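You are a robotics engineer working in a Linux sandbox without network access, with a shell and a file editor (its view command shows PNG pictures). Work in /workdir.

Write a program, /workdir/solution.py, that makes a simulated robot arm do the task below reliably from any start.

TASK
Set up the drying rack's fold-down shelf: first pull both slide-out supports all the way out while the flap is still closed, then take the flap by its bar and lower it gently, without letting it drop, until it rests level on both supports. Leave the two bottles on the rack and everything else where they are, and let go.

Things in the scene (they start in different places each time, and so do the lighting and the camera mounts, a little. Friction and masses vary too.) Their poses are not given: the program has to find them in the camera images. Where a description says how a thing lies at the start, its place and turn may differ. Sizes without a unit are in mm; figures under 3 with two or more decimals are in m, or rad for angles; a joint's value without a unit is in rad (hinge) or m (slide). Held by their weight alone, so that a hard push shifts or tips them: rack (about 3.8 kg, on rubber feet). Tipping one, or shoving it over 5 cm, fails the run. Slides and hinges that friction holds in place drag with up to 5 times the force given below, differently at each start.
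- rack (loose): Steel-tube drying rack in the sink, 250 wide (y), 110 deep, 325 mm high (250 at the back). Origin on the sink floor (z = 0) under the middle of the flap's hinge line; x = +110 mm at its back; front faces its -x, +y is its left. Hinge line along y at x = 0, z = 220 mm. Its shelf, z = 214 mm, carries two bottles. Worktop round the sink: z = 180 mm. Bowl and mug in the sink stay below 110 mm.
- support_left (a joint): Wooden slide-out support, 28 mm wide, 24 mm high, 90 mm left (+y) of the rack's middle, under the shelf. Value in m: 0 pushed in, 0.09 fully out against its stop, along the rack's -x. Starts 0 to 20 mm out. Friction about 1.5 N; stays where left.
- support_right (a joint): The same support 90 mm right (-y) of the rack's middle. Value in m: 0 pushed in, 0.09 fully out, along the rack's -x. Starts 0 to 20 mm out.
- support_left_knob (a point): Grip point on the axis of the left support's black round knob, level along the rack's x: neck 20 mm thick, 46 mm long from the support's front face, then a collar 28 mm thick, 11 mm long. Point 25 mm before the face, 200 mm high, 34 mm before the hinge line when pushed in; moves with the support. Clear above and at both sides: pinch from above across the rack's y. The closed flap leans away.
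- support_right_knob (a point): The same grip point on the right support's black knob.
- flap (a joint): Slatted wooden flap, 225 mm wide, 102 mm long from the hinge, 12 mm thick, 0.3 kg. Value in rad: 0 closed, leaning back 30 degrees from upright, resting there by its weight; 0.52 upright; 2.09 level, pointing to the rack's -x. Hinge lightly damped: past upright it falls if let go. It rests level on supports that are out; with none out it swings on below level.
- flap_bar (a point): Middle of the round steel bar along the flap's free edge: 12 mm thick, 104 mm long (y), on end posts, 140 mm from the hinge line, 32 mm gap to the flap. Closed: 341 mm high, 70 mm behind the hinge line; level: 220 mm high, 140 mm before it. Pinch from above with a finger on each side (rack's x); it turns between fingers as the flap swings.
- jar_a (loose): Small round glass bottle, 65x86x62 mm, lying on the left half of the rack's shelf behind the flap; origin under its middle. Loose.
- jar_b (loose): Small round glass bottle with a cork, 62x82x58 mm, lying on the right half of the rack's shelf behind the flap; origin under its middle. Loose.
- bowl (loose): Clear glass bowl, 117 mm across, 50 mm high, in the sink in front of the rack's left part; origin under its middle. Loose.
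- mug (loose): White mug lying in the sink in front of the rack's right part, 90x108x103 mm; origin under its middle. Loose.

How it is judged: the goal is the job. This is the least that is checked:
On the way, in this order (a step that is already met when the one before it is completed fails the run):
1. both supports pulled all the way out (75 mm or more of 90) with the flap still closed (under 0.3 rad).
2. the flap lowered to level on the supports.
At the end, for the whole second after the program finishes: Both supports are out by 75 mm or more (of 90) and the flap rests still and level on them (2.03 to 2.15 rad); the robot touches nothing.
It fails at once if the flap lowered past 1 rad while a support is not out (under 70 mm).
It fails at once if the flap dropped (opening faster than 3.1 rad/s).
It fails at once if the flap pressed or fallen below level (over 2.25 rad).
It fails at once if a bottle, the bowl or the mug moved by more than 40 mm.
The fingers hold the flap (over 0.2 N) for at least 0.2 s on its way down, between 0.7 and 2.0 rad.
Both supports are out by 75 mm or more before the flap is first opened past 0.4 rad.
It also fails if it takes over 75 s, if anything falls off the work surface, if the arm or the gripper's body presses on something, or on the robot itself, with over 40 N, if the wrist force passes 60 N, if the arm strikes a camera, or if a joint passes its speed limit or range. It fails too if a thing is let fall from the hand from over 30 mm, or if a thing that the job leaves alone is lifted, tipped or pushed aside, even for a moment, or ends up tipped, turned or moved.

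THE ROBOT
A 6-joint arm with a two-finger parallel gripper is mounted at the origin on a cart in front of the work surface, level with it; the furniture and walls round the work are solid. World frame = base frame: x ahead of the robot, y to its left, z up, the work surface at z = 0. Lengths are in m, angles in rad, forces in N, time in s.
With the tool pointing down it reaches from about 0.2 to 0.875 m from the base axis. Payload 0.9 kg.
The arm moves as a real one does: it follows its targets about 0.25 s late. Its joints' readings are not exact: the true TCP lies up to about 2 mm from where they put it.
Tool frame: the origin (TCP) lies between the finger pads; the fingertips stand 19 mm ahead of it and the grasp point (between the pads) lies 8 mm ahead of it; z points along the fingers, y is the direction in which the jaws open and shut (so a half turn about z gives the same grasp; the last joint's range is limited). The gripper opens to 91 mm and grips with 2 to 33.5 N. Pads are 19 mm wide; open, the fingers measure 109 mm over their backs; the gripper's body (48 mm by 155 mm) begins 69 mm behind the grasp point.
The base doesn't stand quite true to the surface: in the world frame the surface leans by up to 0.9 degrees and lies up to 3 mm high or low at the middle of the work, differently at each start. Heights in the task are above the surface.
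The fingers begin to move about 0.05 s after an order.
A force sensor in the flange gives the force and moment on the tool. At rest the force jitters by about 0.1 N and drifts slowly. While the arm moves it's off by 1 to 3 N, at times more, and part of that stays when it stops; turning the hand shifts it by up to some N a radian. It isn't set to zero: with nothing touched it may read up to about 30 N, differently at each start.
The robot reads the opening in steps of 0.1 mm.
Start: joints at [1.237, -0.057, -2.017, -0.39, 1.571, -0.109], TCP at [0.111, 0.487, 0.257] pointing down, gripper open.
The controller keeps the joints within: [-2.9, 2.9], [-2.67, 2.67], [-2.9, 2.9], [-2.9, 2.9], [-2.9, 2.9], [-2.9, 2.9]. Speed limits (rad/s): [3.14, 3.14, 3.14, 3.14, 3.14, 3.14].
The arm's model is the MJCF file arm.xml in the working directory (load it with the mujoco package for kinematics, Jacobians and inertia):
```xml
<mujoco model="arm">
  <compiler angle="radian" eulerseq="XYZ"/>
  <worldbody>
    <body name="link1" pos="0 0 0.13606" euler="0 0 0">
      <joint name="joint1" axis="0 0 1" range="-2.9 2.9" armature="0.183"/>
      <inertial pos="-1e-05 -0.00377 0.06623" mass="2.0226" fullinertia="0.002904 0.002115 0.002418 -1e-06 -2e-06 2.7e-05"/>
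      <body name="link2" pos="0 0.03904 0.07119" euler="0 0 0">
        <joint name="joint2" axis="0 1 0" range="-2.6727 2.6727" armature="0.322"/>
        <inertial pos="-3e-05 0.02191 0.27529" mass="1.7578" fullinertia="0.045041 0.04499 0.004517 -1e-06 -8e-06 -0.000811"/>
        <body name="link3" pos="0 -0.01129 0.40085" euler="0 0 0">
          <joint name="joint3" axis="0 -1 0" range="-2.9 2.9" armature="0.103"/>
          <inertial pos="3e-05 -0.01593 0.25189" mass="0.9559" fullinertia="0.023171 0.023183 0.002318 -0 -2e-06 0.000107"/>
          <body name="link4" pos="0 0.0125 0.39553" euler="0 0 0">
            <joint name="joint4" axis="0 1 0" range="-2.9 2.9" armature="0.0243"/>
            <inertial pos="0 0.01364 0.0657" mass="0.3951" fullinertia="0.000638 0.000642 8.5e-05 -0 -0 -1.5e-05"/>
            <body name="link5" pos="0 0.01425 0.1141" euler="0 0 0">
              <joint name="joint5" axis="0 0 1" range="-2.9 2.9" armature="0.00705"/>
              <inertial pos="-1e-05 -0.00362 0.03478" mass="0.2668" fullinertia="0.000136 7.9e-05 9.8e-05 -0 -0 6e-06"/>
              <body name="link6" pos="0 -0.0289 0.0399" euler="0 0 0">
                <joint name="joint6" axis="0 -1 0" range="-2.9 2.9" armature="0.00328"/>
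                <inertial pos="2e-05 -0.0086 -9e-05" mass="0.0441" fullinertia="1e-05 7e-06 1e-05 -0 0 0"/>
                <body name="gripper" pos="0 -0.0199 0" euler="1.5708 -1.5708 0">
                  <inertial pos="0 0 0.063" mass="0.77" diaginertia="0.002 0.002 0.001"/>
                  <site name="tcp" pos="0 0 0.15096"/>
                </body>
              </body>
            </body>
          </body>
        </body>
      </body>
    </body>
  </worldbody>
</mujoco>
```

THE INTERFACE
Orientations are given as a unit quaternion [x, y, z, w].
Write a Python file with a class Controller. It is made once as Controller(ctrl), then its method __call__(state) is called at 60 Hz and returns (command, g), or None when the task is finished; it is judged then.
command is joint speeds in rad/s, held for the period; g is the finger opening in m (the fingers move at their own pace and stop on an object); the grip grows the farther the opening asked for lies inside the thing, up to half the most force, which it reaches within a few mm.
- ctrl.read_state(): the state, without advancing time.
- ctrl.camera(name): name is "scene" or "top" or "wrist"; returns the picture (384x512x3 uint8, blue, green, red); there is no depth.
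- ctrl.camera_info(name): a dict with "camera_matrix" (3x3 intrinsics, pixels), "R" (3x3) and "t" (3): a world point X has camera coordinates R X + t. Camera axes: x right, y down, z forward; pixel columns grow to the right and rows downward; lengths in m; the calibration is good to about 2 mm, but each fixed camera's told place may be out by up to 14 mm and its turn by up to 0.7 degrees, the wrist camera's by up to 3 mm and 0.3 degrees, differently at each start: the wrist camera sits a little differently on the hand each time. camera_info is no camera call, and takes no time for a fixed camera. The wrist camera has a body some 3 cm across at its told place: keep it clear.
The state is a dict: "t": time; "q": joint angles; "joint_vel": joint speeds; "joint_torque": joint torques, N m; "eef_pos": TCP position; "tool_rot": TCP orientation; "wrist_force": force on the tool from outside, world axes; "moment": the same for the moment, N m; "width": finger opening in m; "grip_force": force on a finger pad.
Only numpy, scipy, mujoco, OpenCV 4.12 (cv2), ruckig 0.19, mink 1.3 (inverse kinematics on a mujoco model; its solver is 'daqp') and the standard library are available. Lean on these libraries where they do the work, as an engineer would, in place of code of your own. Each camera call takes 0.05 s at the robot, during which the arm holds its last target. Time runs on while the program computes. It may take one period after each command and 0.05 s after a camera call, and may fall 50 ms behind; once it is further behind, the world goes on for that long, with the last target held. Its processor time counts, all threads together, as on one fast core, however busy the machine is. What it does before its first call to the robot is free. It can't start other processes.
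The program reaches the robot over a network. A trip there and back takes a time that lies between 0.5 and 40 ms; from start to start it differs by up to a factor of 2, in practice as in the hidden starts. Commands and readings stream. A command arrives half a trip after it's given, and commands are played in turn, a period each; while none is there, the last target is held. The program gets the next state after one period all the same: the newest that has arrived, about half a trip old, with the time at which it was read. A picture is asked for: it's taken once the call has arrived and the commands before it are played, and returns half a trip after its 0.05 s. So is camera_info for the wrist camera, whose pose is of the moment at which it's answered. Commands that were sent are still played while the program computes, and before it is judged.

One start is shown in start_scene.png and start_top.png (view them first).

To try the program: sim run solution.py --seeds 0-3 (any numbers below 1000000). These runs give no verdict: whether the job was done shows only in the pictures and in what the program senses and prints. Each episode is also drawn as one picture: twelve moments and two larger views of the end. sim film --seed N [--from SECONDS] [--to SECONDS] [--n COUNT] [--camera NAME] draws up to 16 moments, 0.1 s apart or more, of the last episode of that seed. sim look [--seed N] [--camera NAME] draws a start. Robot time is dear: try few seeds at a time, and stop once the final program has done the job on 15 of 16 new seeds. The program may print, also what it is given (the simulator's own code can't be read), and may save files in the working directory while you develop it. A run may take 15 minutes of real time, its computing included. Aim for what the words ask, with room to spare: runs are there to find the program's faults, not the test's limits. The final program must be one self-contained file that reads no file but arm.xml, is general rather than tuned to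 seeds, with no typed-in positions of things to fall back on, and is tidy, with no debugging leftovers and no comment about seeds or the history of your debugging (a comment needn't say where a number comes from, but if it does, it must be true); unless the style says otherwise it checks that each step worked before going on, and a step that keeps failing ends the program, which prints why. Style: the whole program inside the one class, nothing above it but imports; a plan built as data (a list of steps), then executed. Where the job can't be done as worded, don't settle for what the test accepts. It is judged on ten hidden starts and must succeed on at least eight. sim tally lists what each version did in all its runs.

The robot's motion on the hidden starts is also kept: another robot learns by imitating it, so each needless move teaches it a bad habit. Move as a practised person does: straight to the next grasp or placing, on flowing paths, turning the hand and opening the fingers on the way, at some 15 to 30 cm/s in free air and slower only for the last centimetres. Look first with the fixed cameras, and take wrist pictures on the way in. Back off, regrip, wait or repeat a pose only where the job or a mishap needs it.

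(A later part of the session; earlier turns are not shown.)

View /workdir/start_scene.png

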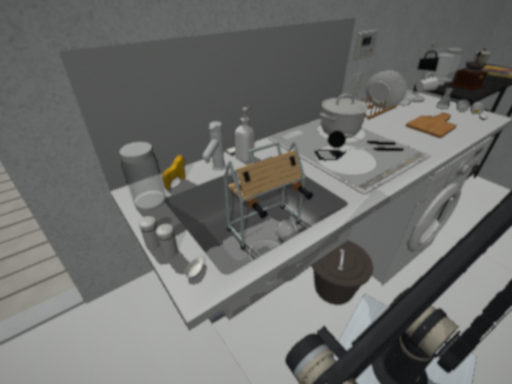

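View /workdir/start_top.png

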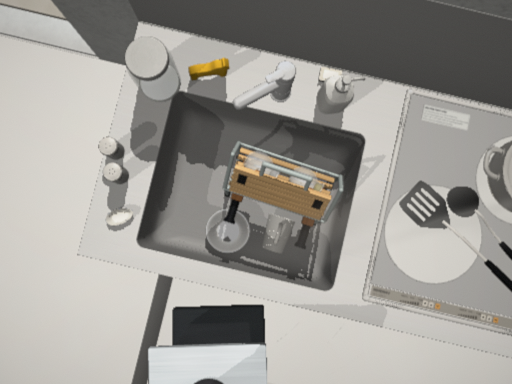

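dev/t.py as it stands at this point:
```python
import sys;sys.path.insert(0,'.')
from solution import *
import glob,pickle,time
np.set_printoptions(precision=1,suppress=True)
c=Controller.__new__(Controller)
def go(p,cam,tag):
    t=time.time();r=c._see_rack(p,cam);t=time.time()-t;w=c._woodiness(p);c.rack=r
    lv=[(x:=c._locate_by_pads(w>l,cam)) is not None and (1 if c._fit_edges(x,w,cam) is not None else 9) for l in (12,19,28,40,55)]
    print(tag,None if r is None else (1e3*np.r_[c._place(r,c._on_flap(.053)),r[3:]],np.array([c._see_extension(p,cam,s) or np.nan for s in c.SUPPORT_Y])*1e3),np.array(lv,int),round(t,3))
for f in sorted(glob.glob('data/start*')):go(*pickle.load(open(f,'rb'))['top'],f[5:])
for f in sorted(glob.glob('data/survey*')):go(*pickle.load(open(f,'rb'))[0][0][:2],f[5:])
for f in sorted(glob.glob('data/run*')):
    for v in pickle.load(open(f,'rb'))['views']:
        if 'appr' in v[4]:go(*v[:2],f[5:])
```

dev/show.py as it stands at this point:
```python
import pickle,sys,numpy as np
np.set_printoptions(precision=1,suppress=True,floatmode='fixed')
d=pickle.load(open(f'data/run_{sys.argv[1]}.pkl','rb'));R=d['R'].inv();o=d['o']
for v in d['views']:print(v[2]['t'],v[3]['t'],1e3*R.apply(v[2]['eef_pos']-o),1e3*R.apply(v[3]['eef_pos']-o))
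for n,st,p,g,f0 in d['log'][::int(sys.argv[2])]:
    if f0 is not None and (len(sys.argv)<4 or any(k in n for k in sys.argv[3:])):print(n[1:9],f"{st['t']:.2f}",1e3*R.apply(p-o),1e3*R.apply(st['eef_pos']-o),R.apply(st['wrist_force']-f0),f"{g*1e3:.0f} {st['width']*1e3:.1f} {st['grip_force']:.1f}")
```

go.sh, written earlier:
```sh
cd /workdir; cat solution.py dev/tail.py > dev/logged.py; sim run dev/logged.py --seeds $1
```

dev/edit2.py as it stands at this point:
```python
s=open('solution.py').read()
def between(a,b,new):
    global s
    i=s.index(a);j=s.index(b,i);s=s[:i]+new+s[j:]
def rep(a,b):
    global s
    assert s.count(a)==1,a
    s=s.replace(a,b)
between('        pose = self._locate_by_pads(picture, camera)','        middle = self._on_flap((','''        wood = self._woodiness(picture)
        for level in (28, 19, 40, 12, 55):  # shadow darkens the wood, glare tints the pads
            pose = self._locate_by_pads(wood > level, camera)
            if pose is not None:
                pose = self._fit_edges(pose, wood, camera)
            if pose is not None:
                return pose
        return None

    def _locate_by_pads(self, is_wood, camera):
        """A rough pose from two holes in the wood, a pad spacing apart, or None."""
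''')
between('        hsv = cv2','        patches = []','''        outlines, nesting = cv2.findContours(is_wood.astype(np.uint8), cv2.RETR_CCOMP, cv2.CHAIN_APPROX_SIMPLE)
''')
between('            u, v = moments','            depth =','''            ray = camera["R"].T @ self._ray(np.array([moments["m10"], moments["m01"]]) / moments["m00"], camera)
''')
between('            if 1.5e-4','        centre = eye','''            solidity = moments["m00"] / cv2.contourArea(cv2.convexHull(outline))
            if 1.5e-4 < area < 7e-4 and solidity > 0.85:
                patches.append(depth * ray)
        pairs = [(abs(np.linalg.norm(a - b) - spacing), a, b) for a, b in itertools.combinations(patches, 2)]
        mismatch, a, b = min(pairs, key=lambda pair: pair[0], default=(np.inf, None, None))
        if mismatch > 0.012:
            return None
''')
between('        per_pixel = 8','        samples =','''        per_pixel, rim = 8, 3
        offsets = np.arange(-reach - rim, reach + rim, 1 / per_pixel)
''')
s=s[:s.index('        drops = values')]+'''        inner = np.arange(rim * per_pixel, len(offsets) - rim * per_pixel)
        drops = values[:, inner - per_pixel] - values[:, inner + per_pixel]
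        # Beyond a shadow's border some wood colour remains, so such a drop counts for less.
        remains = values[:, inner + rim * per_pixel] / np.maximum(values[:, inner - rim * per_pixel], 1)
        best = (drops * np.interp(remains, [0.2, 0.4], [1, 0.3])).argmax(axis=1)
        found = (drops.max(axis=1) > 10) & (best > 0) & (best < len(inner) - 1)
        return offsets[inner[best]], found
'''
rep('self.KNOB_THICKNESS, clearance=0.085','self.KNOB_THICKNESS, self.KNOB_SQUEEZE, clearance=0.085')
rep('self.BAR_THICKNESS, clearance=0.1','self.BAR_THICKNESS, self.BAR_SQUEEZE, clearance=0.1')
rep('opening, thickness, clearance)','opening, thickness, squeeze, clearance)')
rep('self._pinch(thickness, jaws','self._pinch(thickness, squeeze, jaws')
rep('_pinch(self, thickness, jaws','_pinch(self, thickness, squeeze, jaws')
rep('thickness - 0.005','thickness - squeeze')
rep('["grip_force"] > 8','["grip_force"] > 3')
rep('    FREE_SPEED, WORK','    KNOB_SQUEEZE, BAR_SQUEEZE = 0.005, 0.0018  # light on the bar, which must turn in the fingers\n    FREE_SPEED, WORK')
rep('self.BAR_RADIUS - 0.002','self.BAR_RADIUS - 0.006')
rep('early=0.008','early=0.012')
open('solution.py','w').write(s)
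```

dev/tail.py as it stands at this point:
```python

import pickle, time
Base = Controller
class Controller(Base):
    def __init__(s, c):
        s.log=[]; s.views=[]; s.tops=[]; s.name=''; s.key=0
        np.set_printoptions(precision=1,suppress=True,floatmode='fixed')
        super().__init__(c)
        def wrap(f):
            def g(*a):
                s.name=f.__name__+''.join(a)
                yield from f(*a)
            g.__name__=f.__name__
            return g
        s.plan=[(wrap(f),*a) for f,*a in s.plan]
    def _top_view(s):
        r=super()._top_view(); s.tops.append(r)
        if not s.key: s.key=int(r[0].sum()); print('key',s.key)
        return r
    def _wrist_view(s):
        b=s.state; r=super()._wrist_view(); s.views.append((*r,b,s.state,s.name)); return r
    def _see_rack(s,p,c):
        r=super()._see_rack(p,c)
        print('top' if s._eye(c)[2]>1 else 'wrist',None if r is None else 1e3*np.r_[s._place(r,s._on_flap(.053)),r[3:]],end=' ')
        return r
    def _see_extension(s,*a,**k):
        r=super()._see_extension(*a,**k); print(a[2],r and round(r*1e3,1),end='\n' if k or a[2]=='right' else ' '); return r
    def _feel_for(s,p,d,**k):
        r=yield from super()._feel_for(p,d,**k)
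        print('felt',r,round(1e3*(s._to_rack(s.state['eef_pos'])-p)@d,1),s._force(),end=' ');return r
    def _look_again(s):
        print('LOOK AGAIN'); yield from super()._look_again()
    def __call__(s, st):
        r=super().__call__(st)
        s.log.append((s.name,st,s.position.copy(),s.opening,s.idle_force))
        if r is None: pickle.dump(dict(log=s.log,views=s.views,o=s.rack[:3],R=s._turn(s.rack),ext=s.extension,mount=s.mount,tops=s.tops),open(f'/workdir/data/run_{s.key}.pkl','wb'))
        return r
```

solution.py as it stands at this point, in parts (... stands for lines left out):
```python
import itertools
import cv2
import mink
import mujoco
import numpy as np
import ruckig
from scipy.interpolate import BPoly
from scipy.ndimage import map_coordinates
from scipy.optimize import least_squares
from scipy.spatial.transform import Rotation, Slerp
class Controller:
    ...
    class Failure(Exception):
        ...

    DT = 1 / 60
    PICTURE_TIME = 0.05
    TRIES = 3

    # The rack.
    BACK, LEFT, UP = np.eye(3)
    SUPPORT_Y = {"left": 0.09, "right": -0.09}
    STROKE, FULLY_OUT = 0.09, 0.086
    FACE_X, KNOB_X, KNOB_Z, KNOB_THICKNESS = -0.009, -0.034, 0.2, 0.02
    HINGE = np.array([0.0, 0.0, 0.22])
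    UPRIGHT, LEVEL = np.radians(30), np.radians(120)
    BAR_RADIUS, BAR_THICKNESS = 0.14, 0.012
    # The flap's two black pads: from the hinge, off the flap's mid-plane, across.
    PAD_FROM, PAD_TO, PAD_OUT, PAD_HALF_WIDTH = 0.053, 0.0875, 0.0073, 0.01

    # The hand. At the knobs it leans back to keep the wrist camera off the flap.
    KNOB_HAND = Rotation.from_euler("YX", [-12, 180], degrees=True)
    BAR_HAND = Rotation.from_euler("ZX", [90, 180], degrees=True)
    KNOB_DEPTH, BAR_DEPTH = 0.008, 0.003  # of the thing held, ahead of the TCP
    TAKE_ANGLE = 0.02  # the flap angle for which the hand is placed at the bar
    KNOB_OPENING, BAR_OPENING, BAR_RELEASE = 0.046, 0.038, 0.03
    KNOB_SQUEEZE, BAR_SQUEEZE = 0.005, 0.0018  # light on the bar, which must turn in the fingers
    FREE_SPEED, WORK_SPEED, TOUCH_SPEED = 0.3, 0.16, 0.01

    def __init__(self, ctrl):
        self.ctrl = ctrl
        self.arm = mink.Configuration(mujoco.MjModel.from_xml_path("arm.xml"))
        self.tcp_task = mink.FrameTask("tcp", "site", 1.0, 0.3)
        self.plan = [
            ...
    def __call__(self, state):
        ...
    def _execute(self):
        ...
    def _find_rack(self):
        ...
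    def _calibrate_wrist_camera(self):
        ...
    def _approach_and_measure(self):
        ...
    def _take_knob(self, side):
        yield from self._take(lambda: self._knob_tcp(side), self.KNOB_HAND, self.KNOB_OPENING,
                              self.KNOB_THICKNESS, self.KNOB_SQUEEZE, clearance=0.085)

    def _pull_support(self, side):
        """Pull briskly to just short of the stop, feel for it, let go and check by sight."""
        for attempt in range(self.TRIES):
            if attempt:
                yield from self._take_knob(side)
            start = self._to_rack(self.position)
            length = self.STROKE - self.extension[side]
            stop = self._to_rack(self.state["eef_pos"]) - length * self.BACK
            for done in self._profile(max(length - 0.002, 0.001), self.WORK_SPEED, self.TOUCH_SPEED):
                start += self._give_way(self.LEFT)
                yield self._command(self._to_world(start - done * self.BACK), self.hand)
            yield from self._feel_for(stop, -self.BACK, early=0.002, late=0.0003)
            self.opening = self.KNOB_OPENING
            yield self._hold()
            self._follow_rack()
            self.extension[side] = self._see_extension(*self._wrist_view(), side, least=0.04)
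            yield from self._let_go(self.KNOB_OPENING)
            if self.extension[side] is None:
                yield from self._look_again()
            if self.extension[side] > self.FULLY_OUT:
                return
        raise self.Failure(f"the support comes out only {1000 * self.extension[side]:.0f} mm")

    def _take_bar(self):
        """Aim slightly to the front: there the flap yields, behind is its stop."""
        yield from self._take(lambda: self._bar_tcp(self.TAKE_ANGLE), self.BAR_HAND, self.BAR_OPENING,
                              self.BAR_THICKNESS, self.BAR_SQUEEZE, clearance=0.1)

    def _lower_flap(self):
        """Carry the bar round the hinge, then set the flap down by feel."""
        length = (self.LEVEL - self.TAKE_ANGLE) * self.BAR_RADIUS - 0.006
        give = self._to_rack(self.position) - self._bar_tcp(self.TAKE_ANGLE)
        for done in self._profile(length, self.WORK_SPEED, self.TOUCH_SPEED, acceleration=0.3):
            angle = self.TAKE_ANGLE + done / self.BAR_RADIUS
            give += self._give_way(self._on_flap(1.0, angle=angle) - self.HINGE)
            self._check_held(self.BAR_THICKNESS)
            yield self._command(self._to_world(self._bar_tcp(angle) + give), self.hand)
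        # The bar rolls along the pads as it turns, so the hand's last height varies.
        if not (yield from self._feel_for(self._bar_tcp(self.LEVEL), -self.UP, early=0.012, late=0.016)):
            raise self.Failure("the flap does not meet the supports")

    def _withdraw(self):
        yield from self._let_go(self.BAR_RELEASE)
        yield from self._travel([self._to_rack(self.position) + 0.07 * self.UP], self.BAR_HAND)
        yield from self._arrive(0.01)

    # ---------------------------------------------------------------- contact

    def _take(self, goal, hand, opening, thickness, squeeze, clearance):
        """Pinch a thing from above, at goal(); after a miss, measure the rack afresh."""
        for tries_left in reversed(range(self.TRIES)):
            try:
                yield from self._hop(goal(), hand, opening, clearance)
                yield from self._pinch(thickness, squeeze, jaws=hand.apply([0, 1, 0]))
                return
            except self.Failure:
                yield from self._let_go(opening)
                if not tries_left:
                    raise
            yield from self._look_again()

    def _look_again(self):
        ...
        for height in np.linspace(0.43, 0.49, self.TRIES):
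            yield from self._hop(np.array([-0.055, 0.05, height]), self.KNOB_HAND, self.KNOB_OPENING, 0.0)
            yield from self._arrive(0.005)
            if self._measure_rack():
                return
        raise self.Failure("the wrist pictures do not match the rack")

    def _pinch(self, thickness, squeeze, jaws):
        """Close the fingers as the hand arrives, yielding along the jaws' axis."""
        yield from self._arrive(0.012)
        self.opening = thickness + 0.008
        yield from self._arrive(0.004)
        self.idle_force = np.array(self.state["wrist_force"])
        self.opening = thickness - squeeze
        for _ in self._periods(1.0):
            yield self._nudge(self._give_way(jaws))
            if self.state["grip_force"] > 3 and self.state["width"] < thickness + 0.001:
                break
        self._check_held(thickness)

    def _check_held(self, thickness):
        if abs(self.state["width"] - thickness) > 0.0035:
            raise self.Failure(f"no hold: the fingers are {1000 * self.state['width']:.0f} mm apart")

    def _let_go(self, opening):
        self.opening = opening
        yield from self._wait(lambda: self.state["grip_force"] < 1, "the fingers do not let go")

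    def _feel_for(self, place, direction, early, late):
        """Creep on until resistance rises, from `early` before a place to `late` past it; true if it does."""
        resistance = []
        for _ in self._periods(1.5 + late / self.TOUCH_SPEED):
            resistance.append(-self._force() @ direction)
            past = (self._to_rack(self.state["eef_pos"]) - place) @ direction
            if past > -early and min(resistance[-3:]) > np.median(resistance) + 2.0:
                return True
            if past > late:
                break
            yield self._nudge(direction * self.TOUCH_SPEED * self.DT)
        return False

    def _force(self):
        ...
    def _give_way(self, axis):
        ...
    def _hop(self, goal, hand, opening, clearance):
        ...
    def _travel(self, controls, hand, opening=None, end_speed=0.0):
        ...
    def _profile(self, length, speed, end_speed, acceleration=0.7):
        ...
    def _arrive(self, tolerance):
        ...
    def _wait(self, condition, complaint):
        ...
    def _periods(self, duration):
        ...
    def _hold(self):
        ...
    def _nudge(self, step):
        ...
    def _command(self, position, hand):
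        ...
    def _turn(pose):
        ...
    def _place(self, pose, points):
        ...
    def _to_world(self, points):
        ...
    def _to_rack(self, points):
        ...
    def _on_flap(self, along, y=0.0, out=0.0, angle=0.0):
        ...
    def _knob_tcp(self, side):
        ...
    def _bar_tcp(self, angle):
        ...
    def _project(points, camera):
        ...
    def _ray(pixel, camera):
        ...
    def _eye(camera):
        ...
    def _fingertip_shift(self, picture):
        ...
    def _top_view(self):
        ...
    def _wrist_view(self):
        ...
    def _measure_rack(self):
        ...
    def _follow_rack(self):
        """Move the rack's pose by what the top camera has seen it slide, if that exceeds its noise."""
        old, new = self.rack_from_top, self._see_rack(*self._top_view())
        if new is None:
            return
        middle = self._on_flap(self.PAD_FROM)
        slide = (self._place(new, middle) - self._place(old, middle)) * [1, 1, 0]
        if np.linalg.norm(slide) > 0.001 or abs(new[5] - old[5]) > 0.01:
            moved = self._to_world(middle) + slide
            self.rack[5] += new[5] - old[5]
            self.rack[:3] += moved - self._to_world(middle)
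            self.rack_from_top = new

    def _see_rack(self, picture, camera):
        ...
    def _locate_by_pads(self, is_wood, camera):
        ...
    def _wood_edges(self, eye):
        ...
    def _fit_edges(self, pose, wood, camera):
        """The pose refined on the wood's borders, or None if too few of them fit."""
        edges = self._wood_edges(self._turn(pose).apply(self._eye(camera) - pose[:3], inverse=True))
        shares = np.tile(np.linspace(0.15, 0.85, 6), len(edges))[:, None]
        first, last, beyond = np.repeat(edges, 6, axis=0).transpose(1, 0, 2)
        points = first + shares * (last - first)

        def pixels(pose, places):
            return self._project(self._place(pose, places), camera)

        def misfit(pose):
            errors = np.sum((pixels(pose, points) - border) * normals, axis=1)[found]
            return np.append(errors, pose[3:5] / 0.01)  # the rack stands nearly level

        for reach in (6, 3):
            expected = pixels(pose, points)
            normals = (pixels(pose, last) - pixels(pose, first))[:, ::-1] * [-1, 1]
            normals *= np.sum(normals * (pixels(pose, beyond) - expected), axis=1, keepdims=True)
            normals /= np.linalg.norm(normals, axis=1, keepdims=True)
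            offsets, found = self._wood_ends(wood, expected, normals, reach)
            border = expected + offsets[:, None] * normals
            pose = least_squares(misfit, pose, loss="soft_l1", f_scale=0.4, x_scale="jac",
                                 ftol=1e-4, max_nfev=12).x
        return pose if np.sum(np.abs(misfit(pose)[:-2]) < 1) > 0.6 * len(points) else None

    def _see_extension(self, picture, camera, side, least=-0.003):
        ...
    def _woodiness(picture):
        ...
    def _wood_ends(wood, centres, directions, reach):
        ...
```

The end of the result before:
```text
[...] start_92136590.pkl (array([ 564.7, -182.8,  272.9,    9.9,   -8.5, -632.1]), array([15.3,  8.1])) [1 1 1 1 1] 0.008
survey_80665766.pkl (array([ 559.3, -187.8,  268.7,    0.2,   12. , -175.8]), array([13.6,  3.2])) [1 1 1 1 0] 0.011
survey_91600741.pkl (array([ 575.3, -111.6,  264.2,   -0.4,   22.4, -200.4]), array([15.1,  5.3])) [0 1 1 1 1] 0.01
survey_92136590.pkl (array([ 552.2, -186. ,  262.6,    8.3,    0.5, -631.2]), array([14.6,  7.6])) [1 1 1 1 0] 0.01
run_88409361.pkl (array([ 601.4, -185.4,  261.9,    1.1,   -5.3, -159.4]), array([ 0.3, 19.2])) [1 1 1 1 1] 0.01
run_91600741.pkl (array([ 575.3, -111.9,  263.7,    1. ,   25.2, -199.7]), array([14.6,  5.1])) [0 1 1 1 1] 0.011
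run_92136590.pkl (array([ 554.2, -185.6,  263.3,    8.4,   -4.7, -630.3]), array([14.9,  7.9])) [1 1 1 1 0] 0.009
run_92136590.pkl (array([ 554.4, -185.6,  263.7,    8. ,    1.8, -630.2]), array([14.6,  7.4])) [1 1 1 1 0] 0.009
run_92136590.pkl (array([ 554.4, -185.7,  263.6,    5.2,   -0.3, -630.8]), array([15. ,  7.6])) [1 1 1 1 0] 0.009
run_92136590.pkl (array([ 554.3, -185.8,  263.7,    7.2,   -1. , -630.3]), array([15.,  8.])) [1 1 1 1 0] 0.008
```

```bash
cd /workdir; cat dev/ed.py - > dev/edit3.py <<'EOF'
rep('''x_scale="jac",
                                 ftol=1e-4, max_nfev=12).x''','''x_scale="jac",
                                 bounds=(-limits, limits), ftol=1e-4, max_nfev=15).x''')
rep('''        for reach in (6, 3):''','''        limits = np.array([np.inf, np.inf, np.inf, self.MOST_LEAN, self.MOST_LEAN, np.inf])
        for reach in (6, 3):''')
rep('''    SUPPORT_Y = {''','''    MOST_LEAN = np.radians(0.9)
    SUPPORT_Y = {''')
open('solution.py','w').write(s)
EOF
python dev/edit3.py; python dev/t.py | tail -9; sh dev/go.sh 2-4; python dev/show.py 88409361 5 bar lower with| tail -62 | head -56
```

```text
survey_80665766.pkl (array([ 559.3, -187.8,  268.7,    0.2,   12. , -175.8]), array([13.6,  3.2])) [1 1 1 1 0] 0.013
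survey_91600741.pkl (array([ 575.4, -111.7,  264.4,   -1.4,   15.7, -200.1]), array([15.6,  5.8])) [0 1 1 1 1] 0.016
survey_92136590.pkl (array([ 552.2, -186. ,  262.6,    8.3,    0.5, -631.2]), array([14.6,  7.6])) [1 1 1 1 0] 0.013
run_88409361.pkl (array([ 601.4, -185.4,  261.9,    1.1,   -5.3, -159.4]), array([ 0.3, 19.2])) [1 1 1 1 1] 0.016
run_91600741.pkl (array([ 575.5, -111.9,  264. ,   -0. ,   15.7, -199.1]), array([15.2,  5.8])) [0 1 1 1 1] 0.019
run_92136590.pkl (array([ 554.2, -185.6,  263.3,    8.4,   -4.7, -630.3]), array([14.9,  7.9])) [1 1 1 1 0] 0.013
run_92136590.pkl (array([ 554.4, -185.6,  263.7,    8. ,    1.8, -630.2]), array([14.6,  7.4])) [1 1 1 1 0] 0.014
run_92136590.pkl (array([ 554.4, -185.7,  263.6,    5.2,   -0.3, -630.8]), array([15. ,  7.6])) [1 1 1 1 0] 0.015
run_92136590.pkl (array([ 554.3, -185.8,  263.7,    7.2,   -1. , -630.3]), array([15.,  8.])) [1 1 1 1 0] 0.015
seed 2: ran (19.17 s)
  peaks (forces smoothed over 0.04 s; joint_speed as a share of its limit): {'wrist_N': 12.99, 'joint_speed': 0.64}
  printed:
    key 92136590
    top [ 564.7 -182.8  272.9    9.9   -8.5 -632.1] wrist [ 554.2 -185.6  263.4    8.6   -4.4 -629.6] left 14.8 right 7.9
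    felt False 0.4 [ 5.4  3.0 -0.5] top [ 564.4 -182.5  272.5   10.0   -7.3 -631.5] left 91.2
    felt False 0.5 [ 6.1  1.7 -0.8] top [ 564.3 -182.5  273.3    7.7   -7.7 -632.5] right 90.4
    felt True 6.1 [-5.8 -6.4  5.1] Both supports are out and the flap rests on them.
seed 3: ran (18.87 s)
  peaks (forces smoothed over 0.04 s; joint_speed as a share of its limit): {'wrist_N': 12.33, 'joint_speed': 0.57}
  printed:
    key 88409361
    top [ 601.8 -197.2  267.7   -2.9   -0.8 -155.4] wrist [ 601.3 -185.4  261.8    1.3   -3.6 -159.6] left 0.1 right 19.3
    felt False 0.4 [ 8.2 -5.2 -1.7] top [ 601.4 -197.0  268.1   -2.7   -0.4 -156.4] left 90.2
    felt False 0.3 [ 7.2 -3.0 -0.9] top [ 600.8 -196.5  269.3   -2.9   -0.7 -158.6] right 88.6
    felt True 6.7 [-5.4  1.2  4.7] Both supports are out and the flap rests on them.
seed 4: ran (18.83 s)
  peaks (forces smoothed over 0.04 s; joint_speed as a share of its limit): {'wrist_N': 9.6, 'joint_speed': 0.58}
  printed:
    key 86134532
    top [ 601.9 -128.2  255.2   -0.1    0.9 -161.3] wrist [ 611.3 -131.1  266.8   -3.1   15.7 -147.7] left 14.3 right 19.1
    felt False 0.4 [ 6.5  0.3 -2.0] top [ 601.3 -128.2  255.8    0.4    0.3 -159.9] left 90.2
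    felt False 0.5 [2.7 1.6 2.9] top [ 601.0 -128.2  254.5   -0.5    0.4 -158.1] right 89.7
    felt True 6.5 [-4.1 -5.1  3.8] Both supports are out and the flap rests on them.
seed 2 drawn, picture: /workdir/pics/film_18_2.png
seed 3 drawn, picture: /workdir/pics/film_18_3.png
seed 4 drawn, picture: /workdir/pics/film_18_4.png
3 run
take_bar 12.46 [ 67.6   0.0 345.6] [ 68.2   1.2 347.9] [-0.2 -0.2 -0.0] 10 19.9 0.0
take_bar 12.54 [ 67.6   0.0 345.6] [ 68.9   1.2 348.1] [ 1.8 -0.0  2.6] 10 12.4 1.1
lower_fl 12.62 [ 67.2   0.0 345.9] [ 69.0   1.2 348.2] [ 2.0 -0.5  2.7] 10 11.5 16.7
lower_fl 12.71 [ 65.1   0.0 347.0] [ 69.0   1.2 348.2] [ 2.0 -0.2  2.6] 10 11.5 16.8
lower_fl 12.79 [ 61.2   0.0 349.0] [ 69.0   1.2 348.2] [ 2.2 -0.2  3.3] 10 11.5 16.7
lower_fl 12.88 [ 55.4   0.0 351.8] [ 68.6   1.3 348.3] [ 3.6 -0.5  4.2] 10 11.5 16.7
lower_fl 12.96 [ 47.5   0.0 355.1] [ 66.6   1.3 349.3] [ 5.1 -0.6  4.5] 10 11.5 16.8
lower_fl 13.04 [ 37.4   0.0 358.4] [ 63.1   1.2 351.2] [ 5.4 -1.0  4.9] 10 11.5 16.8
lower_fl 13.12 [ 25.2   0.0 361.3] [ 57.6   1.2 353.9] [ 4.9 -1.5  5.4] 10 11.5 16.8
lower_fl 13.21 [ 12.1  -0.0 363.2] [ 50.3   1.2 357.1] [ 3.9 -0.4  5.3] 10 11.5 16.7
lower_fl 13.29 [ -1.1   0.0 363.8] [ 40.8   1.1 359.9] [ 3.4 -1.6  4.7] 10 11.5 16.7
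lower_fl 13.38 [-14.4   0.0 363.2] [ 29.3   1.1 362.2] [ 4.3 -0.9  6.3] 10 11.5 16.8
lower_fl 13.46 [-27.5   0.0 361.3] [ 17.0   1.0 363.6] [ 3.0 -0.3  5.4] 10 11.5 16.8
lower_fl 13.54 [-40.3   0.0 358.1] [  4.0   1.0 363.9] [ 1.4 -1.1  2.5] 10 11.5 16.7
lower_fl 13.62 [-52.8   0.0 353.6] [ -9.1   0.9 363.0] [ 2.0 -1.3  2.8] 10 11.5 16.7
lower_fl 13.71 [-64.8   0.0 348.0] [-22.2   0.9 360.8] [ 0.6 -0.5  2.6] 10 11.5 16.8
lower_fl 13.79 [-76.3   0.0 341.3] [-35.2   0.9 357.3] [ 0.6 -1.2  3.9] 10 11.5 16.7
lower_fl 13.88 [-87.0   0.0 333.6] [-47.9   0.9 352.7] [ 0.9 -1.6  1.2] 10 11.4 16.8
lower_fl 13.96 [-97.0   0.0 324.8] [-60.1   0.9 346.8] [ 0.5 -0.5  1.2] 10 11.4 16.7
lower_fl 14.04 [-106.1    0.0  315.2] [-71.8   0.9 339.8] [ 0.7  0.3 -0.3] 10 11.2 16.7
lower_fl 14.12 [-114.2    0.0  304.7] [-82.8   0.9 331.8] [ 1.4 -0.3 -1.6] 10 11.1 16.9
lower_fl 14.21 [-121.3    0.0  293.5] [-93.0   0.9 322.8] [ 4.0 -1.3 -3.3] 10 10.9 17.0
lower_fl 14.29 [-127.2    0.0  281.6] [-102.2    0.9  313.3] [ 6.3 -0.4 -3.8] 10 10.9 17.2
lower_fl 14.38 [-131.8    0.0  269.3] [-110.3    1.0  303.5] [ 6.2 -0.9 -2.8] 10 10.9 17.1
lower_fl 14.46 [-135.0    0.0  258.0] [-117.4    1.0  293.1] [ 6.0 -0.3 -2.2] 10 10.9 17.2
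lower_fl 14.54 [-136.9    0.0  248.4] [-123.3    1.1  282.2] [ 5.4 -1.1 -1.7] 10 10.8 17.2
lower_fl 14.62 [-137.9    0.0  240.7] [-128.2    1.1  271.2] [ 5.6 -1.4 -1.4] 10 10.8 17.2
lower_fl 14.71 [-138.4    0.0  235.1] [-131.9    1.2  261.2] [ 5.7 -1.1 -1.5] 10 10.8 17.1
lower_fl 14.79 [-138.5    0.0  231.5] [-134.2    1.2  252.7] [ 6.1 -1.4 -0.9] 10 10.8 17.2
lower_fl 14.88 [-138.4    0.0  229.9] [-135.9    1.2  245.3] [ 5.8 -1.4 -0.5] 10 10.8 17.2
lower_fl 14.96 [-138.4    0.0  229.1] [-136.8    1.3  239.4] [ 5.9 -0.6 -0.7] 10 10.8 17.1
lower_fl 15.04 [-138.4    0.0  228.3] [-137.4    1.3  235.3] [ 5.4 -1.8 -0.4] 10 10.8 17.2
lower_fl 15.12 [-138.4    0.0  227.4] [-137.6    1.3  232.6] [ 5.9 -1.4  0.0] 10 10.8 17.1
lower_fl 15.21 [-138.4    0.0  226.6] [-137.8    1.3  230.8] [ 5.1 -1.1  0.2] 10 10.8 17.1
lower_fl 15.29 [-138.4    0.0  225.8] [-137.9    1.3  229.4] [ 5.0 -1.3  0.4] 10 10.6 17.1
lower_fl 15.38 [-138.4    0.0  224.9] [-138.0    1.3  228.3] [ 5.3 -0.9  0.3] 10 10.6 17.0
lower_fl 15.46 [-138.4    0.0  224.1] [-138.0    1.3  227.3] [ 4.9 -1.2  0.0] 10 10.6 17.0
lower_fl 15.54 [-138.4    0.0  223.3] [-138.1    1.3  226.4] [ 4.6 -1.1  0.3] 10 10.6 17.0
lower_fl 15.62 [-138.4    0.0  222.4] [-138.1    1.3  225.4] [ 4.1 -0.7  0.7] 10 10.6 17.0
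lower_fl 15.71 [-138.4    0.0  221.6] [-138.1    1.3  224.4] [ 3.8 -0.7  0.4] 10 10.6 17.0
lower_fl 15.79 [-138.4    0.0  220.8] [-138.1    1.3  223.5] [ 3.3 -0.5  0.4] 10 10.6 16.9
lower_fl 15.88 [-138.4    0.0  219.9] [-138.1    1.3  222.6] [ 2.6 -0.7  0.3] 10 10.6 16.9
lower_fl 15.96 [-138.4    0.0  219.1] [-138.1    1.3  221.7] [ 1.9 -0.6  0.6] 10 10.6 17.0
lower_fl 16.04 [-138.4    0.0  218.3] [-138.1    1.3  220.9] [ 0.9 -0.7  0.6] 10 10.6 17.0
lower_fl 16.12 [-138.4    0.0  217.4] [-138.1    1.3  220.0] [ 0.9 -0.6  0.3] 10 10.6 16.9
lower_fl 16.21 [-138.4    0.0  216.6] [-138.1    1.3  219.2] [ 0.6 -0.4  0.5] 10 10.6 16.9
lower_fl 16.29 [-138.4    0.0  215.8] [-138.1    1.3  218.4] [-0.4 -0.2  1.0] 10 10.6 17.0
lower_fl 16.38 [-138.4    0.0  214.9] [-138.1    1.3  217.6] [-0.5 -0.3  0.7] 10 10.6 17.0
lower_fl 16.46 [-138.4    0.0  214.1] [-138.0    1.3  216.7] [-0.9 -0.2  0.6] 10 10.6 16.9
lower_fl 16.54 [-138.4    0.0  213.3] [-138.0    1.3  216.3] [-4.8  0.8  4.3] 10 10.6 16.8
withdraw 16.62 [-138.4    0.0  213.3] [-137.9    1.2  216.2] [-8.6  2.3  7.8] 30 10.6 16.7
withdraw 16.71 [-138.4    0.0  213.5] [-137.7    1.3  214.9] [-0.1 -0.3  0.3] 30 16.6 0.0
withdraw 16.79 [-138.4    0.0  215.9] [-137.9    1.4  213.8] [-0.5 -0.0 -0.1] 30 26.6 0.0
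withdraw 16.88 [-138.4    0.0  222.8] [-137.8    1.4  213.6] [-0.4 -0.1 -0.3] 30 29.4 0.0
withdraw 16.96 [-138.4    0.0  234.1] [-138.1    1.4  213.5] [-0.3  0.2  0.2] 30 29.9 0.0
withdraw 17.04 [-138.4    0.0  248.3] [-138.8    1.5  215.6] [-0.3  0.3 -0.2] 30 30.0 0.0
```

```bash
cd /workdir; for v in 's/0.005, 0.0018/0.005, 0.0006/' 's/= 0.008, 0.003 /= 0.008, 0.008 /'; do sed "$v" solution.py | cat - dev/tail.py > dev/exp.py; sim run dev/exp.py --seeds 3 | grep -E "peaks|felt True|Stop";  python dev/show.py 88409361 9 lower; done
```

```text
  peaks (forces smoothed over 0.04 s; joint_speed as a share of its limit): {'wrist_N': 12.33, 'joint_speed': 0.57}
    felt True 0.2 [ 4.0 -1.2  3.2] Both supports are out and the flap rests on them.
3.35 3.425 [-62.6  70.5 450.2] [-57.5  64.8 435.1]
6.45 6.525 [-125.0   89.0  208.4] [-127.2   91.2  206.7]
10.0333 10.1083 [-124.4  -90.4  208.8] [-126.8  -89.5  206.6]
lower_fl 12.69 [ 67.2   0.0 345.9] [ 69.0   1.2 348.2] [ 2.2 -0.1  2.7] 11 11.6 9.1
lower_fl 12.84 [ 62.1   0.0 348.6] [ 69.0   1.2 348.2] [ 2.4 -0.1  3.0] 11 11.6 9.6
lower_fl 12.99 [ 50.9   0.0 353.8] [ 67.6   1.3 348.8] [ 4.5 -0.4  4.9] 11 11.6 9.7
lower_fl 13.14 [ 32.8  -0.0 359.7] [ 60.9   1.2 352.1] [ 4.3 -0.5  5.1] 11 11.6 9.7
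lower_fl 13.29 [  9.5   0.0 363.5] [ 47.8   1.2 356.8] [ 3.3 -1.5  4.8] 11 11.6 9.7
lower_fl 13.44 [-14.3  -0.0 363.3] [ 28.9   1.1 361.2] [ 2.7 -0.3  4.6] 11 11.6 9.6
lower_fl 13.59 [-37.8   0.0 358.8] [  6.2   1.0 362.8] [ 1.5 -1.1  1.9] 11 11.6 9.6
lower_fl 13.74 [-60.1   0.0 350.4] [-17.4   0.9 360.6] [ 0.6 -1.1  3.2] 11 11.6 9.6
lower_fl 13.89 [-80.6   0.0 338.4] [-40.9   0.9 354.2] [ 0.0 -1.3  1.0] 11 11.6 7.7
lower_fl 14.04 [-98.8   0.0 323.0] [-63.2   0.9 343.9] [-0.6  0.5 -0.4] 11 11.5 3.7
lower_fl 14.19 [-114.2    0.0  304.8] [-83.5   0.9 330.8] [ 1.1 -0.6 -1.3] 11 11.5 3.3
lower_fl 14.34 [-126.2    0.0  284.2] [-101.0    1.0  315.4] [ 1.1 -0.3 -0.9] 11 11.5 6.3
lower_fl 14.49 [-134.4    0.0  262.5] [-115.5    1.0  297.6] [ 0.7  0.4 -0.1] 11 11.6 9.1
lower_fl 14.64 [-138.1    0.0  245.4] [-126.9    1.0  277.2] [ 0.2 -0.7 -0.0] 11 11.6 9.6
lower_fl 14.79 [-139.3    0.0  234.5] [-133.8    1.2  258.6] [ 5.2 -1.2 -1.6] 11 11.6 9.8
lower_fl 14.94 [-139.3    0.0  230.2] [-136.9    1.2  244.7] [ 7.1 -1.5 -1.6] 11 11.6 9.8
lower_fl 15.09 [-139.2    0.0  228.7] [-138.1    1.3  235.9] [ 7.8 -2.0 -1.2] 11 11.6 9.8
lower_fl 15.24 [-139.2    0.0  227.2] [-138.4    1.3  231.6] [ 7.5 -1.7 -0.4] 11 11.6 9.8
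lower_fl 15.39 [-139.2    0.0  225.7] [-138.4    1.3  229.2] [ 7.9 -1.3 -0.6] 11 11.6 9.8
lower_fl 15.54 [-139.2    0.0  224.2] [-138.5    1.3  227.5] [ 7.9 -1.6 -0.7] 11 11.6 9.8
lower_fl 15.69 [-139.2    0.0  222.7] [-138.5    1.3  225.9] [ 7.8 -1.3 -0.3] 11 11.6 9.8
lower_fl 15.84 [-139.2    0.0  221.2] [-138.5    1.3  224.4] [ 7.6 -1.5 -0.3] 11 11.6 9.8
lower_fl 15.99 [-139.2    0.0  219.7] [-138.5    1.3  223.0] [ 7.5 -1.7 -0.3] 11 11.6 9.8
  peaks (forces smoothed over 0.04 s; joint_speed as a share of its limit): {'wrist_N': 12.33, 'joint_speed': 0.57}
    felt True 0.2 [ 3.3 -1.0  3.8] Both supports are out and the flap rests on them.
3.35 3.425 [-62.6  70.5 450.2] [-57.5  64.8 435.1]
6.45 6.525 [-125.0   89.0  208.4] [-127.2   91.2  206.7]
10.0333 10.1083 [-124.4  -90.4  208.8] [-126.8  -89.5  206.6]
lower_fl 12.69 [ 66.2  -0.0 351.4] [ 69.0   1.3 353.2] [ 2.5 -0.0  2.5] 10 11.5 16.7
lower_fl 12.84 [ 59.1  -0.0 355.1] [ 69.0   1.3 353.1] [ 3.3 -0.0  3.7] 10 11.5 16.7
lower_fl 12.99 [ 45.7   0.0 360.7] [ 66.0   1.3 354.6] [ 5.3 -0.5  4.0] 10 11.5 16.7
lower_fl 13.14 [ 25.2   0.0 366.3] [ 57.6   1.2 358.9] [ 5.8 -0.8  4.5] 10 11.5 16.8
lower_fl 13.29 [  1.5  -0.0 368.7] [ 42.8   1.2 364.3] [ 3.7 -1.6  4.6] 10 11.5 16.8
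lower_fl 13.44 [-22.3   0.0 367.1] [ 22.0   1.1 368.2] [ 3.4 -0.5  4.7] 10 11.5 16.8
lower_fl 13.59 [-45.4   0.0 361.4] [ -1.2   1.0 368.6] [ 2.3 -1.2  1.9] 10 11.5 16.8
lower_fl 13.74 [-67.2  -0.0 351.7] [-24.9   0.9 365.1] [ 1.3 -1.1  3.2] 10 11.5 16.8
lower_fl 13.89 [-87.0   0.0 338.5] [-47.9   0.9 357.6] [ 1.4 -1.5  0.8] 10 11.5 16.8
lower_fl 14.04 [-104.3   -0.0  322.1] [-69.4   0.9 346.8] [0.6 0.3 0.5] 10 11.5 16.7
lower_fl 14.19 [-118.6   -0.0  303.0] [-88.8   0.8 333.2] [ 1.5 -0.5  1.0] 10 11.5 16.8
lower_fl 14.34 [-129.5    0.0  281.8] [-105.6    0.9  316.4] [ 1.3 -0.3  0.0] 10 11.5 16.7
lower_fl 14.49 [-136.1   -0.0  261.1] [-119.3    0.9  297.1] [1.0 0.4 0.8] 10 11.5 16.8
lower_fl 14.64 [-138.8    0.0  245.9] [-129.4    1.0  276.3] [ 1.2 -0.8  0.1] 10 11.5 16.8
lower_fl 14.79 [-139.4    0.0  237.3] [-134.9    1.1  259.3] [ 5.6 -1.3 -0.9] 10 11.5 16.8
lower_fl 14.94 [-139.3    0.0  234.6] [-137.3    1.1  246.8] [ 6.8 -1.4 -1.0] 10 11.5 16.8
lower_fl 15.09 [-139.3    0.0  233.1] [-138.1    1.2  239.7] [ 7.4 -1.9 -0.7] 10 11.5 16.7
lower_fl 15.24 [-139.3    0.0  231.6] [-138.3    1.2  236.2] [ 6.9 -1.6  0.1] 10 11.5 16.8
lower_fl 15.39 [-139.3    0.0  230.1] [-138.4    1.2  234.1] [ 7.3 -1.2 -0.1] 10 11.5 16.7
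lower_fl 15.54 [-139.3    0.0  228.6] [-138.4    1.2  232.5] [ 7.3 -1.5 -0.3] 10 11.5 16.7
lower_fl 15.69 [-139.3    0.0  227.1] [-138.5    1.2  230.9] [ 7.2 -1.2  0.1] 10 11.5 16.7
lower_fl 15.84 [-139.3    0.0  225.6] [-138.4    1.2  229.4] [ 6.9 -1.3  0.3] 10 11.5 16.7
lower_fl 15.99 [-139.3    0.0  224.1] [-138.4    1.2  227.9] [ 7.0 -1.6  0.0] 10 11.5 16.7
```

```bash
cd /workdir; cat dev/ed.py - > dev/edit4.py <<'EOF'
rep('self.KNOB_THICKNESS, self.KNOB_SQUEEZE, clearance=0.085','self.KNOB_THICKNESS, clearance=0.085')
rep('self.BAR_THICKNESS, self.BAR_SQUEEZE, clearance=0.1','self.BAR_THICKNESS, clearance=0.09')
rep('opening, thickness, squeeze, clearance)','opening, thickness, clearance)')
rep('self._pinch(thickness, squeeze, jaws','self._pinch(thickness, jaws')
rep('_pinch(self, thickness, squeeze, jaws','_pinch(self, thickness, jaws')
rep('thickness - squeeze','thickness - 0.005')
between('    KNOB_SQUEEZE','    FREE_SPEED, WORK','')
rep('= 0.008, 0.003 ','= 0.008, 0.006 ')
rep('self.BAR_RADIUS - 0.006','self.BAR_RADIUS - 0.002')
rep('''            self.opening = self.KNOB_OPENING
            yield self._hold()
            self._follow_rack()
            self.extension[side] = self._see_extension(*self._wrist_view(), side, least=0.04)
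            yield from self._let_go(self.KNOB_OPENING)
''','''            yield from self._let_go(self.KNOB_OPENING)
            view = self._wrist_view()
            self._follow_rack()
            self.extension[side] = self._see_extension(*view, side, least=0.04)
''')
rep('> 0.001 or','> 0.0015 or')
rep('self._feel_for(stop, -self.BACK, early','self._feel_for(stop, -self.BACK, self.LEFT, early')
rep('''        if not (yield from self._feel_for(self._bar_tcp(self.LEVEL), -self.UP, early=0.012, late=0.016)):''','''        level = self._bar_tcp(self.LEVEL)
        if not (yield from self._feel_for(level, -self.UP, self.BACK, early=0.008, late=0.018)):''')
rep('place, direction, early, late)','place, direction, sideways, early, late)')
rep('self.TOUCH_SPEED * self.DT)','self.TOUCH_SPEED * self.DT + self._give_way(sideways))')
rep('-2.5, 2.5','-2.0, 2.0')
open('solution.py','w').write(s)
EOF
python dev/edit4.py; sed -i 's/def _feel_for(s,p,d,\*\*k)/def _feel_for(s,p,d,e,**k)/; s/_feel_for(p,d,\*\*k)/_feel_for(p,d,e,**k)/' dev/tail.py
cat > dev/sum.py <<'E'
import pickle,sys,re,numpy as np
np.set_printoptions(precision=0,suppress=True,linewidth=200)
for sd,k in re.findall(r'seed (\d+): .*?key (\d+)',open('/tmp/o').read(),re.S):
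    d=pickle.load(open(f'data/run_{k}.pkl','rb'));R=d['R'].inv()
    L=[l for l in d['log'] if 'lower' in l[0]];F=np.array([R.apply(l[1]['wrist_force']-l[4]) for l in L])
    print(sd,'Fx',F[::10,0],'w %.1f'%(1e3*L[-1][1]['width']));print('  Fz',F[::10,2])
E
sh dev/go.sh 3-7 | grep -v drawn | tee /tmp/o; python dev/sum.py
```

```text
seed 3: ran (18.13 s)
  peaks (forces smoothed over 0.04 s; joint_speed as a share of its limit): {'wrist_N': 12.21, 'joint_speed': 0.59}
  printed:
    key 88409361
    top [ 601.8 -197.2  267.7   -2.9   -0.8 -155.4] wrist [ 601.3 -185.4  261.8    1.3   -3.6 -159.6] left 0.1 right 19.3
    felt False 0.3 [ 8.0 -5.0 -1.6] top [ 601.4 -197.1  268.5   -2.9   -0.7 -156.1] left 89.9
    felt False 0.4 [ 7.0 -2.0 -1.6] top [ 600.9 -196.6  268.7   -3.2   -0.5 -159.5] right 90.0
    felt True 1.8 [-4.0  2.5  4.6] Both supports are out and the flap rests on them.
seed 4: ran (18.25 s)
  peaks (forces smoothed over 0.04 s; joint_speed as a share of its limit): {'wrist_N': 9.55, 'joint_speed': 0.6}
  printed:
    key 86134532
    top [ 601.9 -128.2  255.2   -0.1    0.9 -161.3] wrist [ 611.3 -131.1  266.8   -3.1   15.7 -147.7] left 14.3 right 19.1
    felt False 0.4 [ 6.5  0.3 -2.0] top [ 601.3 -128.3  254.9   -0.1    1.0 -158.8] left 90.0
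    felt False 0.5 [3.2 1.9 3.3] top [ 601.2 -128.3  254.1   -0.1    0.5 -158.4] right 89.8
    felt True 1.9 [-1.3 -4.3  3.8] Both supports are out and the flap rests on them.
seed 5: ran (18.1 s)
  peaks (forces smoothed over 0.04 s; joint_speed as a share of its limit): {'wrist_N': 9.77, 'joint_speed': 0.62}
  printed:
    key 87336213
    top [ 566.7 -182.7  255.1    5.2   -0.7 -462.7] wrist [ 567.2 -182.6  263.1    6.8    1.3 -455.3] left 11.8 right 5.9
    felt False 0.4 [4.1 2.8 0.1] top [ 566.5 -182.8  255.9    3.8   -0.5 -461.6] left 91.0
    felt False 0.4 [1.9 4.1 5.4] top [ 566.5 -182.8  255.6    3.8   -0.6 -462.0] right 89.5
    felt True 1.2 [-4.3 -4.1  4.1] Both supports are out and the flap rests on them.
seed 6: ran (18.43 s)
  peaks (forces smoothed over 0.04 s; joint_speed as a share of its limit): {'wrist_N': 9.6, 'joint_speed': 0.57}
  printed:
    key 80665766
    top [ 558.7 -191.2  270.3   -3.8    3.4 -171.4] wrist [ 559.3 -185.2  266.5    0.8   13.7 -175.7] left 13.2 right 2.8
    felt False 0.4 [ 6.9  0.9 -2.0] top [ 558.5 -191.3  271.1   -3.4    3.3 -170.8] left 89.8
    felt False 0.4 [ 5.2 -1.3 -0.0] top [ 558.3 -191.1  270.9   -1.9    3.6 -171.5] right 89.8
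    felt True -0.4 [-1.9  0.4  5.2] Both supports are out and the flap rests on them.
seed 7: ran (19.48 s)
  peaks (forces smoothed over 0.04 s; joint_speed as a share of its limit): {'wrist_N': 12.88, 'joint_speed': 0.6}
  printed:
    key 81554356
    top [ 600.2  -90.0  266.8    3.0   -3.0 -150.6] wrist [ 597.5  -88.2  266.2   10.1   -2.7 -151.1] left 4.5 right 3.7
    felt False 0.5 [ 7.2 -0.4 -3.5] top [ 599.7  -89.9  267.1    6.1   -3.3 -148.1] left 89.9
    felt False 0.5 [ 6.6 -1.9 -3.0] top [ 599.2  -89.9  267.1    7.4   -3.8 -150.6] right 90.6
    felt True 1.9 [-7.4  4.2  5.0] Both supports are out and the flap rests on them.
5 run
3 Fx [ 1.  2.  4.  6.  5.  4.  2.  2.  0.  2.  1.  1.  1.  4.  4.  3.  1.  1. -0.] w 11.5
  Fz [ 1.  1.  3.  3.  6.  4.  4.  3.  2.  1.  1.  1.  0. -0. -1.  1.  1.  0.  1.]
4 Fx [ 1.  2.  4.  5.  3.  3.  1.  2.  1.  1. -0.  1.  0.  2.  3.  3.  3.  3.  2.  1.] w 11.5
  Fz [ 2.  2.  4.  3.  5.  4.  3.  2.  3.  2.  1.  2.  0. -0. -0. -1.  0. -0.  1.  2.]
5 Fx [ 2.  2.  4.  5.  5.  4.  2.  1.  1.  0.  1.  0.  0.  2.  3.  1.  1. -0. -0.] w 11.5
  Fz [ 3.  3.  4.  4.  4.  5.  4.  3.  2.  1.  1.  1.  1. -0.  0.  0. -0.  0.  0.]
6 Fx [3. 3. 5. 6. 5. 5. 3. 2. 1. 2. 3. 2. 1. 3. 5. 4. 4. 3. 0.] w 11.5
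  Fz [3. 3. 4. 5. 6. 6. 5. 5. 3. 1. 1. 1. 2. 0. 0. 1. 1. 1. 3.]
7 Fx [ 2.  2.  3.  4.  4.  4.  3.  2.  2.  2.  1.  1.  2.  1.  1. -0. -1. -3. -3. -3. -7.] w 11.5
  Fz [2. 2. 2. 2. 3. 3. 4. 3. 1. 2. 1. 1. 0. 0. 1. 0. 0. 1. 1. 0. 4.]
```

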